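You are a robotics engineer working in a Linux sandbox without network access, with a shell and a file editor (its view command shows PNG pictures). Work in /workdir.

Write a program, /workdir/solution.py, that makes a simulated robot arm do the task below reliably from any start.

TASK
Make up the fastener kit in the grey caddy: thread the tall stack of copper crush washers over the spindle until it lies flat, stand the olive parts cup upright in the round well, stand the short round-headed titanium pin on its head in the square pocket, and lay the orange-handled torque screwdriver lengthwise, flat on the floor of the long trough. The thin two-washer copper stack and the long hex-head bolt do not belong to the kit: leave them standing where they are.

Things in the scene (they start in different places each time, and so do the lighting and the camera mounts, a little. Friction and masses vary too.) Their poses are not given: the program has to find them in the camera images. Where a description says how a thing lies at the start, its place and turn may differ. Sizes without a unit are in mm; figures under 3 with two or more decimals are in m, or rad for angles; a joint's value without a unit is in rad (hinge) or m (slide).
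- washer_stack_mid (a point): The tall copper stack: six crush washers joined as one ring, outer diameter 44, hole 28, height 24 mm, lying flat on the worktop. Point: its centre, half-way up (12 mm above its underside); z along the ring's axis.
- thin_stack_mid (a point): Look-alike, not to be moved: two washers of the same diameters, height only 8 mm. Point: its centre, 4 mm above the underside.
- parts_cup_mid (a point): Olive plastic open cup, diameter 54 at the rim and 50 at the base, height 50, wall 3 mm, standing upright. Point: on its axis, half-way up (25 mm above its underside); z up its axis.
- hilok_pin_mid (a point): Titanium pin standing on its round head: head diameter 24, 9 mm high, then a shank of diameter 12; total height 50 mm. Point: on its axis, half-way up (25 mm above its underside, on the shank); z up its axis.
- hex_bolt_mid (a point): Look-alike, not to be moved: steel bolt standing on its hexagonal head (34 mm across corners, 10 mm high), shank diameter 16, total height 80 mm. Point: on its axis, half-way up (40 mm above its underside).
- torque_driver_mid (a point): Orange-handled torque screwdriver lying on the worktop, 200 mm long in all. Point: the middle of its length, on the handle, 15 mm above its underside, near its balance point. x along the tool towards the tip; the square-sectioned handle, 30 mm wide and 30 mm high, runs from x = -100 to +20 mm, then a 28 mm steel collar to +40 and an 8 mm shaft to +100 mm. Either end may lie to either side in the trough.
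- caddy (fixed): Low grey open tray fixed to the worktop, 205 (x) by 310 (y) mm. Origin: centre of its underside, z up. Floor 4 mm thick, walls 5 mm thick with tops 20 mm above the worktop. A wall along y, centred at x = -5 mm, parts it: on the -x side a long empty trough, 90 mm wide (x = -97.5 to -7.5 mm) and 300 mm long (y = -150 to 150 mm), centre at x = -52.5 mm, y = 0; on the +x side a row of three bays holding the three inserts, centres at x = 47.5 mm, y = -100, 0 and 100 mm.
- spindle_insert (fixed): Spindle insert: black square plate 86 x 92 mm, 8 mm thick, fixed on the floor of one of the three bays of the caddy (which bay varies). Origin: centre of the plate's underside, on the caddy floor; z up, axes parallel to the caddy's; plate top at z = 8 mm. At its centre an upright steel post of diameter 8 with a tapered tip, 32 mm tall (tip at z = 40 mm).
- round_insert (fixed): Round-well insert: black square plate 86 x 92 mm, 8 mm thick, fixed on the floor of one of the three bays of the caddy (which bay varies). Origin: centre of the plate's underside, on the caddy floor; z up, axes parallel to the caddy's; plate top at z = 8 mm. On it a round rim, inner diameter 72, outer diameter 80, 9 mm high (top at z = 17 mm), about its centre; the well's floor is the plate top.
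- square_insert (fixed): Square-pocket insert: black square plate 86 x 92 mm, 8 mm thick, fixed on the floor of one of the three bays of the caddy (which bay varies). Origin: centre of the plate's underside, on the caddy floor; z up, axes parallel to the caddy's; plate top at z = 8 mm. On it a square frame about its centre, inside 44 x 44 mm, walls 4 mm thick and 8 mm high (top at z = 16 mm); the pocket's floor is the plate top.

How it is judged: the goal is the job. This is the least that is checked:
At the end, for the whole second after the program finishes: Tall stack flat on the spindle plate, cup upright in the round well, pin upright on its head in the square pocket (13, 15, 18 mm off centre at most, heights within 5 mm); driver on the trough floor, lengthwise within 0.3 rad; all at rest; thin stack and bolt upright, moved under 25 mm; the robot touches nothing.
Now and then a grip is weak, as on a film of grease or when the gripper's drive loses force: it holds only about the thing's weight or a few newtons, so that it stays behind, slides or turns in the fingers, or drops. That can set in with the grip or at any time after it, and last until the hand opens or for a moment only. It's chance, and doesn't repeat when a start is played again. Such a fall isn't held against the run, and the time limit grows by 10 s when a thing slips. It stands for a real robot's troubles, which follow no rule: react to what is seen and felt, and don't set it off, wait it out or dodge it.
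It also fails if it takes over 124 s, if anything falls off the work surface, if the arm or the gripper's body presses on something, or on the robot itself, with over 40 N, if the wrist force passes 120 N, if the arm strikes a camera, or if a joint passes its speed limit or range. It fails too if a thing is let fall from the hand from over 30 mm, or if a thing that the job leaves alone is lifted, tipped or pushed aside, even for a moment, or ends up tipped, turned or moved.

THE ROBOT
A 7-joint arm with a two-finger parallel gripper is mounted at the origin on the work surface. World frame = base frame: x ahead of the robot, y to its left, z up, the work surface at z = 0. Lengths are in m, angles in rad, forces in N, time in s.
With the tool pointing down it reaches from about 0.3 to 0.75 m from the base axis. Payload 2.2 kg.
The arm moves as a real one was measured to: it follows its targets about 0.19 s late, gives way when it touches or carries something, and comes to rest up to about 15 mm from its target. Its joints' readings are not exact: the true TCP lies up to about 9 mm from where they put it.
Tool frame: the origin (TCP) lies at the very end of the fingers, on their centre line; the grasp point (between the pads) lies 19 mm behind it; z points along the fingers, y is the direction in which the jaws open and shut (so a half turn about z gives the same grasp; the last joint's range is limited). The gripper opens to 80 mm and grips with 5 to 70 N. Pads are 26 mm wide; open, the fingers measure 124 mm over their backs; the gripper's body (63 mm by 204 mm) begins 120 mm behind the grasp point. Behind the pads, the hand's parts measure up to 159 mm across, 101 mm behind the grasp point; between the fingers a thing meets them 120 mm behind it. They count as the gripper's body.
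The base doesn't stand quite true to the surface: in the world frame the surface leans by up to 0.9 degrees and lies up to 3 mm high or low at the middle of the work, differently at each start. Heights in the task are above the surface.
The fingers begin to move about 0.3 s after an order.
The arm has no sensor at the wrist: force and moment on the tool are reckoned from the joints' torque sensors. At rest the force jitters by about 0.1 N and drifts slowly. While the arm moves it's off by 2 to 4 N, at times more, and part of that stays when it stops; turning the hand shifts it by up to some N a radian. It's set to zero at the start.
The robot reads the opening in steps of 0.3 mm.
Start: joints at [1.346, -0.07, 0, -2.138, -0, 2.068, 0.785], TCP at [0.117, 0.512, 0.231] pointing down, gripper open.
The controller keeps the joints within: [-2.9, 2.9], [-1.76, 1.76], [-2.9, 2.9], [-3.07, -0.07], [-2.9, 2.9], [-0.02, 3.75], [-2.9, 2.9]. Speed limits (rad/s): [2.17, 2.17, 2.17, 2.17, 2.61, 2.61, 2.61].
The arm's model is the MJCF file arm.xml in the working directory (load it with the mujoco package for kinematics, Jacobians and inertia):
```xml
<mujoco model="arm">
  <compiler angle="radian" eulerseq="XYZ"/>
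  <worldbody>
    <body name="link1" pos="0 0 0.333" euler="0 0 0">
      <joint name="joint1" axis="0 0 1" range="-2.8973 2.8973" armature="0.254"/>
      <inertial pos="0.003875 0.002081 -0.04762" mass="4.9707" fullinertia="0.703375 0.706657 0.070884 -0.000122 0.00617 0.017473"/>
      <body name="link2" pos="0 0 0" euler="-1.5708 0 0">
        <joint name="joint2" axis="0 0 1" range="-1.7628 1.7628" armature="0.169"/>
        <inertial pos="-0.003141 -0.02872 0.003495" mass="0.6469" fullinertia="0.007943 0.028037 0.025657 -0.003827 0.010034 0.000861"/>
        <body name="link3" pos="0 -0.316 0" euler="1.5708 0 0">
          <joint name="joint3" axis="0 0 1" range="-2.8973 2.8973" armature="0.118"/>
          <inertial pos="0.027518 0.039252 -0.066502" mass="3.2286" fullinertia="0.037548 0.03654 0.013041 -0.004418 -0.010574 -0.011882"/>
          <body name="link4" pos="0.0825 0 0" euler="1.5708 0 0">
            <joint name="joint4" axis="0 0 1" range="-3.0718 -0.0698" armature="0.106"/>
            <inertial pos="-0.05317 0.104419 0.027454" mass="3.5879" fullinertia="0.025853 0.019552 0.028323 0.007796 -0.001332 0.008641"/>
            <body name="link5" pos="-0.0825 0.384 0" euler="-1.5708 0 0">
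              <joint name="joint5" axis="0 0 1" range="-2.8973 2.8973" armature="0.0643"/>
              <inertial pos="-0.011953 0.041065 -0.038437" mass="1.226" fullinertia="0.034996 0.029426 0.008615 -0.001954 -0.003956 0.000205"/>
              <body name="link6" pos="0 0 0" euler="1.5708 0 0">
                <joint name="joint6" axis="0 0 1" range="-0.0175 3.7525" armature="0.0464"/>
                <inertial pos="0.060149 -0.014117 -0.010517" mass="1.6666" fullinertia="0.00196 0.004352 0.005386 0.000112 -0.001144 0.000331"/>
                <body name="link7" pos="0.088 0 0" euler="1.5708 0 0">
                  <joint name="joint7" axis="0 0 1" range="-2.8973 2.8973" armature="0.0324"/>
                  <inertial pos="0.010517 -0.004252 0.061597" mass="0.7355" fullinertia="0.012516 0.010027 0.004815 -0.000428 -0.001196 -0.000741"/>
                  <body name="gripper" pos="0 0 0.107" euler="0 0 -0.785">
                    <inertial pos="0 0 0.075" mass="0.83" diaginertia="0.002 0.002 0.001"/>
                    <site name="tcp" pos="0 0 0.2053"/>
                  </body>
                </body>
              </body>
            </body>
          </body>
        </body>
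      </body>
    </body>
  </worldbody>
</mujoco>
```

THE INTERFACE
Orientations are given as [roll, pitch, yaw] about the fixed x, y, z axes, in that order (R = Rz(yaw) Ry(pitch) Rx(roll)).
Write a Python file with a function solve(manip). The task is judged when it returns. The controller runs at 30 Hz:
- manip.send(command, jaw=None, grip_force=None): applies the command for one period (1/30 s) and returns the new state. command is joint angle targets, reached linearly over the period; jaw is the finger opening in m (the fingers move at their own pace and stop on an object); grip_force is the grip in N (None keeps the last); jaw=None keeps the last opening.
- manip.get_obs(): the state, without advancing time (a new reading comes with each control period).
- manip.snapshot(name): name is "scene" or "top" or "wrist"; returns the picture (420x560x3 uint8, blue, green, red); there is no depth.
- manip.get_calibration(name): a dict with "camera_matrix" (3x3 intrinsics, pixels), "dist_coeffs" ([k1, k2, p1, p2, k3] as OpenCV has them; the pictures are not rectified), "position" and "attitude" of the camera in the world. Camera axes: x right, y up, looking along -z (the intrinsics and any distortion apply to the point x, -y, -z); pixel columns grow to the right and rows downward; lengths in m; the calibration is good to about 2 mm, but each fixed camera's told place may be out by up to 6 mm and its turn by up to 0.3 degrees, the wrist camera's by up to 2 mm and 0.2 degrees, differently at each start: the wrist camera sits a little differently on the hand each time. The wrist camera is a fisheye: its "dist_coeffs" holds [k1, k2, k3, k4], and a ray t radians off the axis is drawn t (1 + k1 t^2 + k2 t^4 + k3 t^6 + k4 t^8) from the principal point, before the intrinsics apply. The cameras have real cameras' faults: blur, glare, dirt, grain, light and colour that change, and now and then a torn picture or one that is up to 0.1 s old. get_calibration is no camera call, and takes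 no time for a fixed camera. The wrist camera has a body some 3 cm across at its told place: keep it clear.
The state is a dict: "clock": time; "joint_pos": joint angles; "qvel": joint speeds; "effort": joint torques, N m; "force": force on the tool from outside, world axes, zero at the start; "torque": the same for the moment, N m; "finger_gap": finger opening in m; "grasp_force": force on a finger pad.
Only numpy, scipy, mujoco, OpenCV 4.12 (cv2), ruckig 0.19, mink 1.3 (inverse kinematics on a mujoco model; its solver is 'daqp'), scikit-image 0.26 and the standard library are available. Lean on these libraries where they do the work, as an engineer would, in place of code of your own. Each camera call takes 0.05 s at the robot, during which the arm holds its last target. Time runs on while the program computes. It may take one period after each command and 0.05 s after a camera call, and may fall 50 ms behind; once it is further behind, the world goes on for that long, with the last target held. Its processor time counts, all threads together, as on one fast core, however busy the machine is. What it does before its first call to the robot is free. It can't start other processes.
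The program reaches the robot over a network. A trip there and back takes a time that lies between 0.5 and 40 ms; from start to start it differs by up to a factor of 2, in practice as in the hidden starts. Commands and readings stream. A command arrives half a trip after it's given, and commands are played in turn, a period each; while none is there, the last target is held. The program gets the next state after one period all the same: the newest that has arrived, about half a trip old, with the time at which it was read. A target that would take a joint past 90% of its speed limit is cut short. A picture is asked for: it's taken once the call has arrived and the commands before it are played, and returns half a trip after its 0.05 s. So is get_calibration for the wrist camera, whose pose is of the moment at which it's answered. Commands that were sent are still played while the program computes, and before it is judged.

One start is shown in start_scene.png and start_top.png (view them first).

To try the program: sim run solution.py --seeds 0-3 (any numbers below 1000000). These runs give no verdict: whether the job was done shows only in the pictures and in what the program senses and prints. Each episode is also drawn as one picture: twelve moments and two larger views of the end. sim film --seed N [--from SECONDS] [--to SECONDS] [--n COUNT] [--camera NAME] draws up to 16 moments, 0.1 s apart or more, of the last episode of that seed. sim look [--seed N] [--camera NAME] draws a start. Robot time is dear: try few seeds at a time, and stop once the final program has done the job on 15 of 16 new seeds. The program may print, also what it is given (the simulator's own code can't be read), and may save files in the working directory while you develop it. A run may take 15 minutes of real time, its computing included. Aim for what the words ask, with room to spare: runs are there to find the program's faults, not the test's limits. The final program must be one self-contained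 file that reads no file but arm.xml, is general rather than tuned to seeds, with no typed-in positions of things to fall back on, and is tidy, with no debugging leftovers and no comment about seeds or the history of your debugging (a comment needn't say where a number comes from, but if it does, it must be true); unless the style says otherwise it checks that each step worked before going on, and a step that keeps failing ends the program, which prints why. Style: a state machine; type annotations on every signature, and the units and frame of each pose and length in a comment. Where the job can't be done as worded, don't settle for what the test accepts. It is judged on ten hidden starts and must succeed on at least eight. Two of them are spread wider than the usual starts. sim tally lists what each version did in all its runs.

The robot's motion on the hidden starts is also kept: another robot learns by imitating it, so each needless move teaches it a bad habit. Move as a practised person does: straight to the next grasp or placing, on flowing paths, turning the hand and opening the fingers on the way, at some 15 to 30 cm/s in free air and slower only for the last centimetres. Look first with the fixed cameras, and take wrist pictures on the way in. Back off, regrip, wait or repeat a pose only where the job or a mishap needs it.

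```bash
cd /workdir; ls -la; cat arm.xml | head -5; sim --help; nproc; which python python3
```

View /workdir/start_scene.png

View /workdir/start_top.png

```text
total 628
drwxr-xr-x  3 agent agent   4096 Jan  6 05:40 .
drwxr-xr-x 23 root  root    4096 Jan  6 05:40 ..
-rw-r--r--  1 agent agent   2538 Jan  1  1970 arm.xml
drwxr-xr-x  2 agent agent   4096 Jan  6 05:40 pics
-rw-r--r--  1 agent agent 266238 Jan  1  1970 start_scene.png
-rw-r--r--  1 agent agent 358279 Jan  1  1970 start_top.png
<mujoco model="arm">
  <compiler angle="radian" eulerseq="XYZ"/>
  <worldbody>
    <body name="link1" pos="0 0 0.333" euler="0 0 0">
      <joint name="joint1" axis="0 0 1" range="-2.8973 2.8973" armature="0.254"/>
usage: sim [-h] {run,look,film,tally} ...

positional arguments:
  {run,look,film,tally}

options:
  -h, --help            show this help message and exit
4
/bin/python
/bin/python3
```

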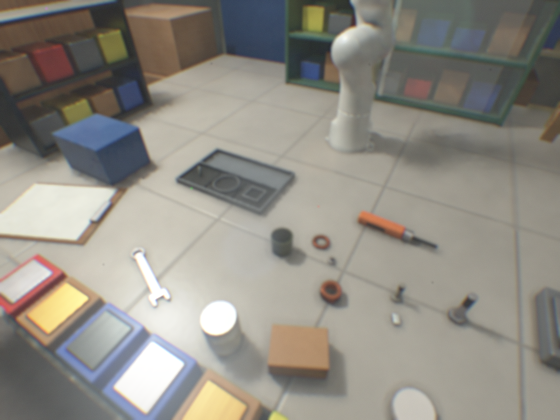

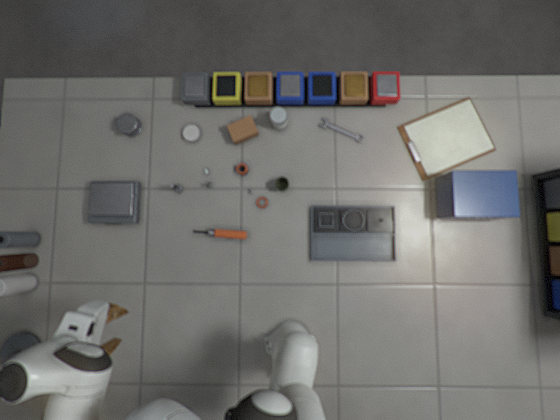

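```bash
cd /workdir; for c in run look film tally; do sim $c --help; done; ls pics; python -V; python -c "import mujoco,cv2,scipy,numpy;print(mujoco.__version__,cv2.__version__,scipy.__version__,numpy.__version__)"; pip list 2>/dev/null; sim tally
```

```text
usage: sim run [-h] [--seeds SEEDS] [--film] program

positional arguments:
  program

options:
  -h, --help     show this help message and exit
  --seeds SEEDS
  --film
usage: sim look [-h] [--seed SEED] [--camera CAMERA]

options:
  -h, --help       show this help message and exit
  --seed SEED
  --camera CAMERA
usage: sim film [-h] [--seed SEED] [--from START] [--to STOP] [--n N]
                [--camera CAMERA]

options:
  -h, --help       show this help message and exit
  --seed SEED
  --from START
  --to STOP
  --n N
  --camera CAMERA
usage: sim tally [-h] [program]

positional arguments:
  program

options:
  -h, --help  show this help message and exit
Python 3.13.15
3.10.0 4.12.0 1.16.1 2.3.5
no runs yet
```

```bash
cd /workdir; mkdir -p data; cat > grab.py <<'E'
import numpy as np, cv2, pickle, os, time
def solve(manip):
    d={}
    d['obs']=manip.get_obs()
    for n in ('scene','top','wrist'):
        d[n+'_cal']=manip.get_calibration(n)
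        d[n]=[manip.snapshot(n) for _ in range(3)]
    print(d['obs']); 
    for n in ('scene','top','wrist'): print(n,d[n+'_cal'])
    print(manip.get_obs(), os.getcwd(), dir(manip))
    k=int(abs(d['top_cal']['position'][0]*1e6))
    print('KEY',k)
    pickle.dump(d,open(f'data/g_{k}.pkl','wb'))
E
time sim run grab.py --seeds 0-1; ls data pics; time sim look --seed 2
```

```text
seed 0: ran (1.89 s)
  peaks (forces smoothed over 0.04 s; joint_speed as a share of its limit): {'wrist_N': 0.03, 'joint_speed': 0.0}
  printed:
    {'clock': 0.0, 'joint_pos': array([ 1.34599883e+00, -6.98779031e-02,  2.33613736e-06, -2.13924907e+00,
           -1.41974616e-07,  2.06801759e+00,  7.85002111e-01]), 'qvel': array([-0.00126316, -0.00041281, -0.00069333,  0.0001337 ,  0.00069944,
            0.00203042,  0.0003555 ]), 'effort': array([ -0.07069587, -28.17255491,  -0.12408637,  22.77918173,
             0.56641625,   2.42160017,   0.02861669]), 'force': array([0., 0., 0.]), 'torque': array([-0.00304669, -0.00197071, -0.00458271]), 'grasp_force': 0.0, 'finger_gap': 0.080442}
    scene {'camera_matrix': array([[292.25,   0.  , 282.75],
           [  0.  , 292.25, 216.  ],
           [  0.  ,   0.  ,   1.  ]]), 'dist_coeffs': array([-0.0299,  0.    ,  0.    ,  0.    ,  0.    ]), 'position': array([0.96502678, 0.24071472, 0.58188819]), 'attitude': array([ 0.76800091, -0.01531537,  2.01904822])}
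    top {'camera_matrix': array([[320.88875,   0.     , 280.62   ],
           [  0.     , 320.94125, 202.71   ],
           [  0.     ,   0.     ,   1.     ]]), 'dist_coeffs': array([-3.283e-02,  3.659e-02, -2.300e-04,  3.000e-05, -1.260e-02]), 'position': array([0.38205456, 0.00497273, 1.1918932 ]), 'attitude': array([ 0.11452117,  0.00633869, -1.57813493])}
    wrist {'camera_matrix': array([[366.8875,   0.    , 279.5   ],
           [  0.    , 366.625 , 209.5   ],
           [  0.    ,   0.    ,   1.    ]]), 'dist_coeffs': array([-0.012,  0.   ,  0.   ,  0.   ]), 'position': array([0.11294643, 0.59328256, 0.41627051]), 'attitude': array([-0.26981925, -0.00060815, -0.22486736])}
    {'clock': 0.5833, 'joint_pos': array([ 1.34600027e+00, -6.98767560e-02,  1.32959086e-06, -2.13924932e+00,
           -8.22920254e-07,  2.06802211e+00,  7.85001031e-01]), 'qvel': array([ 4.66595732e-04,  3.82987519e-04, -3.54745153e-04, -1.17549444e-03,
           -8.63021881e-05,  1.32846002e-05,  9.26755761e-04]), 'effort': array([ -0.0931466 , -28.1896033 ,  -0.15223305,  22.82820913,
             0.57548012,   2.46717947,   0.0325654 ]), 'force': array([-0.08112734, -0.00354427, -0.1598672 ]), 'torque': array([-0.00896565,  0.01882373,  0.00800377]), 'grasp_force': 0.0, 'finger_gap': 0.080442} /workdir ['IKError', '__class__', '__delattr__', '__dict__', '__dir__', '__doc__', '__eq__', '__format__', '__ge__', '__getattribute__', '__getstate__', '__gt__', '__hash__', '__init__', '__init_subclass__', '__le__', '__lt__', '__module__', '__ne__', '__new__', '__reduce__', '__reduce_ex__', '__repr__', '__setattr__', '__sizeof__', '__str__', '__subclasshook__', '__weakref__', 'get_calibration', 'get_obs', 'send', 'snapshot']
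    KEY 382054
seed 1: ran (1.87 s)
  peaks (forces smoothed over 0.04 s; joint_speed as a share of its limit): {'wrist_N': 0.04, 'joint_speed': 0.0}
  printed:
    {'clock': 0.0, 'joint_pos': array([ 1.34600054e+00, -6.98447509e-02,  3.76079442e-07, -2.13922646e+00,
            3.35210664e-07,  2.06802199e+00,  7.84999246e-01]), 'qvel': array([-0.00120369,  0.00025342,  0.00140677,  0.00171382,  0.00080291,
            0.00118732,  0.00069897]), 'effort': array([ -0.3569773 , -27.85799955,  -0.42104723,  22.86865447,
             0.57077974,   2.45132039,   0.02887799]), 'force': array([0., 0., 0.]), 'torque': array([ 0.00452227, -0.01034674,  0.00306119]), 'grasp_force': 0.0, 'finger_gap': 0.080442}
    scene {'camera_matrix': array([[292.25,   0.  , 282.75],
           [  0.  , 292.25, 216.  ],
           [  0.  ,   0.  ,   1.  ]]), 'dist_coeffs': array([-0.0299,  0.    ,  0.    ,  0.    ,  0.    ]), 'position': array([0.97431483, 0.22459109, 0.53303211]), 'attitude': array([ 0.80444923, -0.01097478,  1.96013031])}
    top {'camera_matrix': array([[320.88875,   0.     , 280.62   ],
           [  0.     , 320.94125, 202.71   ],
           [  0.     ,   0.     ,   1.     ]]), 'dist_coeffs': array([-3.283e-02,  3.659e-02, -2.300e-04,  3.000e-05, -1.260e-02]), 'position': array([0.37928887, 0.02649271, 1.21187818]), 'attitude': array([ 0.11168177,  0.00212595, -1.59087768])}
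    wrist {'camera_matrix': array([[366.8875,   0.    , 279.5   ],
           [  0.    , 366.625 , 209.5   ],
           [  0.    ,   0.    ,   1.    ]]), 'dist_coeffs': array([-0.012,  0.   ,  0.   ,  0.   ]), 'position': array([0.11294958, 0.59329041, 0.4162654 ]), 'attitude': array([-0.26982634, -0.00060827, -0.22486745])}
    {'clock': 0.5667, 'joint_pos': array([ 1.34600132e+00, -6.98452204e-02,  8.78488700e-07, -2.13922680e+00,
           -1.12580638e-06,  2.06802117e+00,  7.85000269e-01]), 'qvel': array([ 1.38437172e-03,  7.24427673e-05, -1.43629380e-03,  4.25593783e-04,
           -1.73973157e-04, -4.14488146e-04, -5.17869876e-04]), 'effort': array([ -0.37413292, -27.86247361,  -0.44424256,  22.84635389,
             0.57013149,   2.45281219,   0.02838234]), 'force': array([0.02831396, 0.08877942, 0.03096234]), 'torque': array([ 0.0047984 ,  0.00217726, -0.00896519]), 'grasp_force': 0.0, 'finger_gap': 0.080442} /workdir ['IKError', '__class__', '__delattr__', '__dict__', '__dir__', '__doc__', '__eq__', '__format__', '__ge__', '__getattribute__', '__getstate__', '__gt__', '__hash__', '__init__', '__init_subclass__', '__le__', '__lt__', '__module__', '__ne__', '__new__', '__reduce__', '__reduce_ex__', '__repr__', '__setattr__', '__sizeof__', '__str__', '__subclasshook__', '__weakref__', 'get_calibration', 'get_obs', 'send', 'snapshot']
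    KEY 379288
2 run
data:
g_379288.pkl
g_382054.pkl

pics:
picture: /workdir/pics/look_1.png

real	0m6.676s
user	0m0.029s
sys	0m0.012s

real	0m2.443s
user	0m0.022s
sys	0m0.011s
```

View /workdir/pics/look_1.png

```bash
cd /workdir; sed -i '/print(d\[/d;/for n in.*print/d;/print(manip/d' grab.py; sim run grab.py --seeds 2-17 | grep -E "seed|KEY" | paste - - ; ls pics
```

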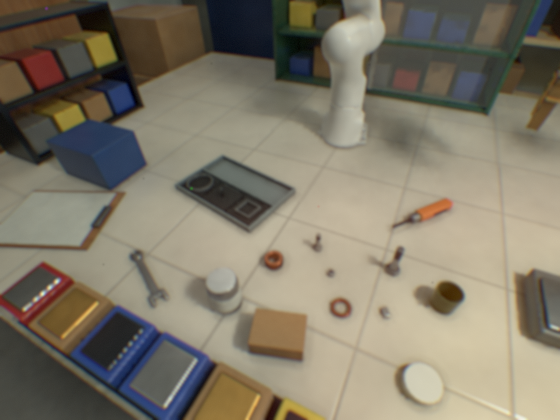

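```text
seed 2: ran (1.87 s)	    KEY 372462
seed 3: ran (1.86 s)	    KEY 370619
seed 4: ran (1.85 s)	    KEY 376016
seed 5: ran (1.94 s)	    KEY 374526
seed 6: ran (1.87 s)	    KEY 414249
seed 7: ran (1.91 s)	    KEY 352641
seed 8: ran (1.92 s)	    KEY 402490
seed 9: ran (1.9 s)	    KEY 386862
seed 10: ran (1.93 s)	    KEY 413510
seed 11: ran (1.94 s)	    KEY 364097
seed 12: ran (1.86 s)	    KEY 371964
seed 13: ran (1.9 s)	    KEY 409143
seed 14: ran (1.91 s)	    KEY 387036
seed 15: ran (1.87 s)	    KEY 368400
seed 16: ran (1.86 s)	    KEY 377937
seed 17: ran (1.87 s)	    KEY 398263
look_1.png
```

```bash
cd /workdir; i=0; for k in 382054 379288 372462 370619 376016 374526 414249 352641 402490 386862 413510 364097 371964 409143 387036 368400 377937 398263; do mv data/g_$k.pkl data/s$i.pkl; i=$((i+1)); done
cat > dev.py <<'E'
import numpy as np, cv2, pickle
from scipy.spatial.transform import Rotation as Ro
def load(i): return pickle.load(open(f'data/s{i}.pkl','rb'))
def proj(cal,P):
    R=Ro.from_euler('xyz',cal['attitude']).as_matrix()@np.diag([1,-1,-1])
    c=(P.reshape(-1,3)-cal['position'])@R
    x=c[:,:2]/c[:,2:]; d=cal['dist_coeffs']; r2=(x**2).sum(1,keepdims=True)
    if len(d)==4:
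        r=np.sqrt(r2)+1e-12;t=np.arctan(r);x=x*t*(1+d[0]*t*t)/r
    else: x=x*(1+d[0]*r2+d[1]*r2**2+d[4]*r2**3)
    K=cal['camera_matrix']
    return (x*[K[0,0],K[1,1]]+K[:2,2]).reshape(P.shape[:-1]+(2,))
def rect(img,cal,x0=.2,x1=.8,y0=-.5,y1=.55,res=.0015,z=0):
    xs=np.arange(x1,x0,-res);ys=np.arange(y1,y0,-res)
    X,Y=np.meshgrid(xs,ys,indexing='ij')
    uv=proj(cal,np.stack([X,Y,X*0+z],-1)).astype(np.float32)
    return cv2.remap(img,uv[...,0],uv[...,1],cv2.INTER_CUBIC)
def tile(L,n):
    L=list(L)
    while len(L)%n: L.append(L[0]*0)
    return np.vstack([np.hstack(L[i:i+n]) for i in range(0,len(L),n)])
E
python -c "
from dev import *
for b in range(3):
  cv2.imwrite(f'pics/t{b}.png',tile([rect(load(i)['top'][0],load(i)['top_cal']) for i in range(b*6,b*6+6)],2))
cv2.imwrite(f'pics/s.png',tile([load(i)['scene'][0] for i in range(3,12)],3))
cv2.imwrite(f'pics/w.png',tile([load(i)['wrist'][0] for i in range(0,4)],2))
"
```

View /workdir/pics/t0.png

View /workdir/pics/t1.png

View /workdir/pics/t2.png

View /workdir/pics/s.png

View /workdir/pics/w.png

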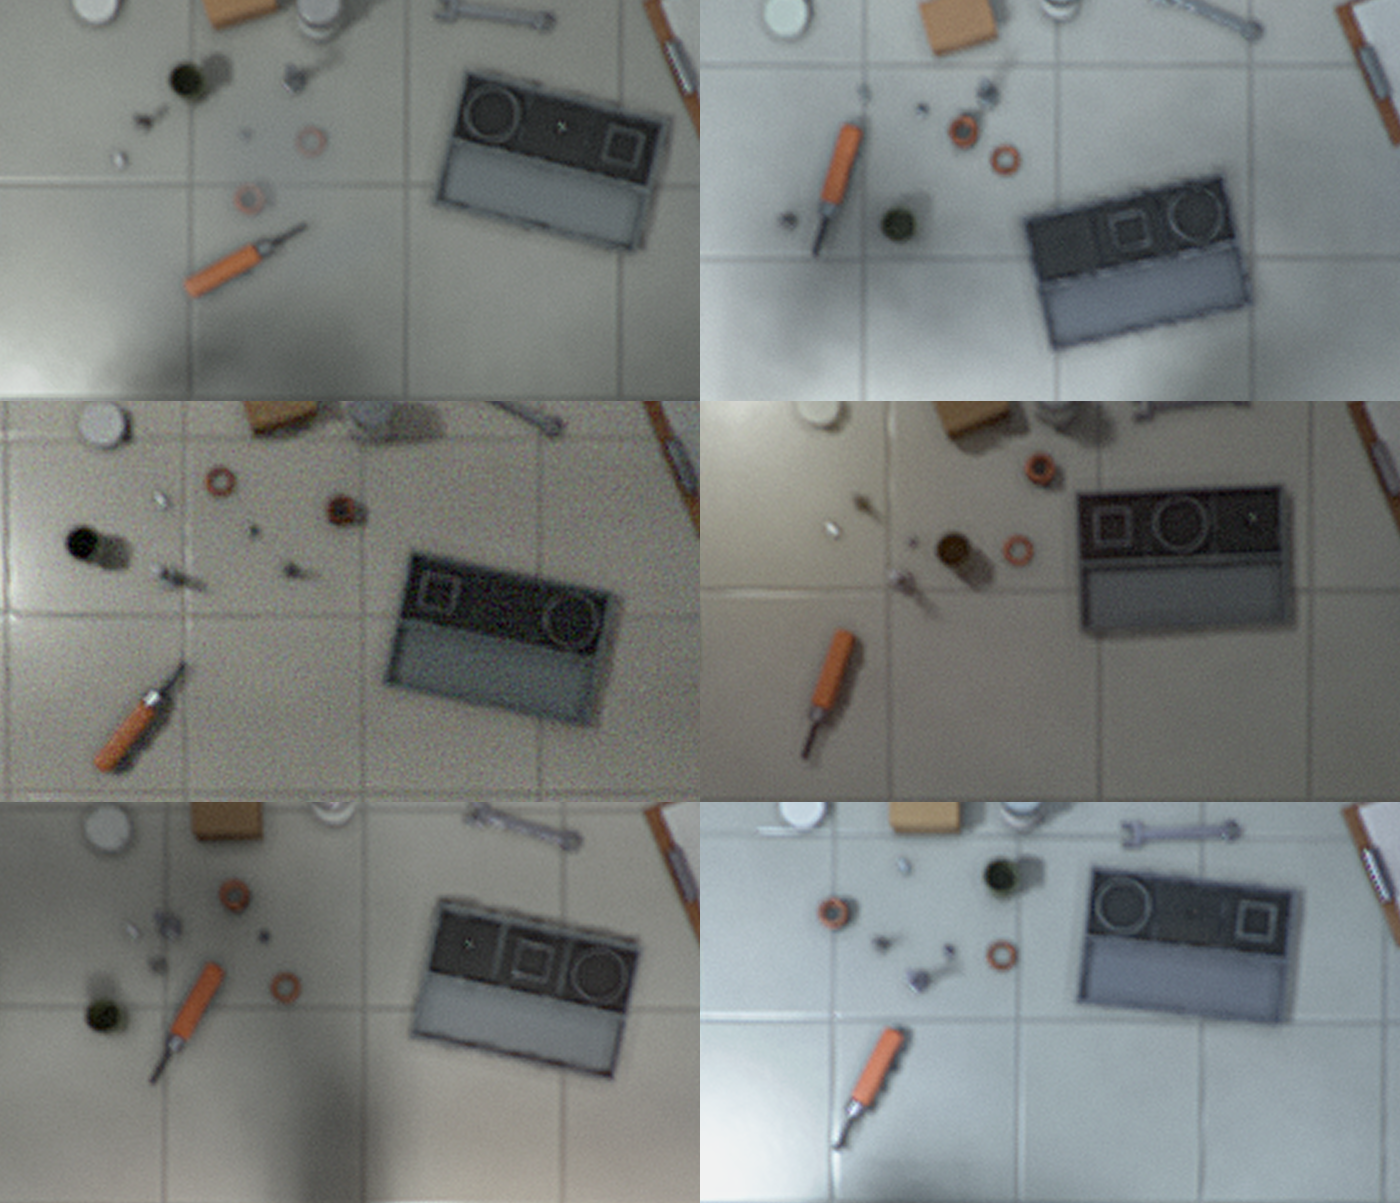

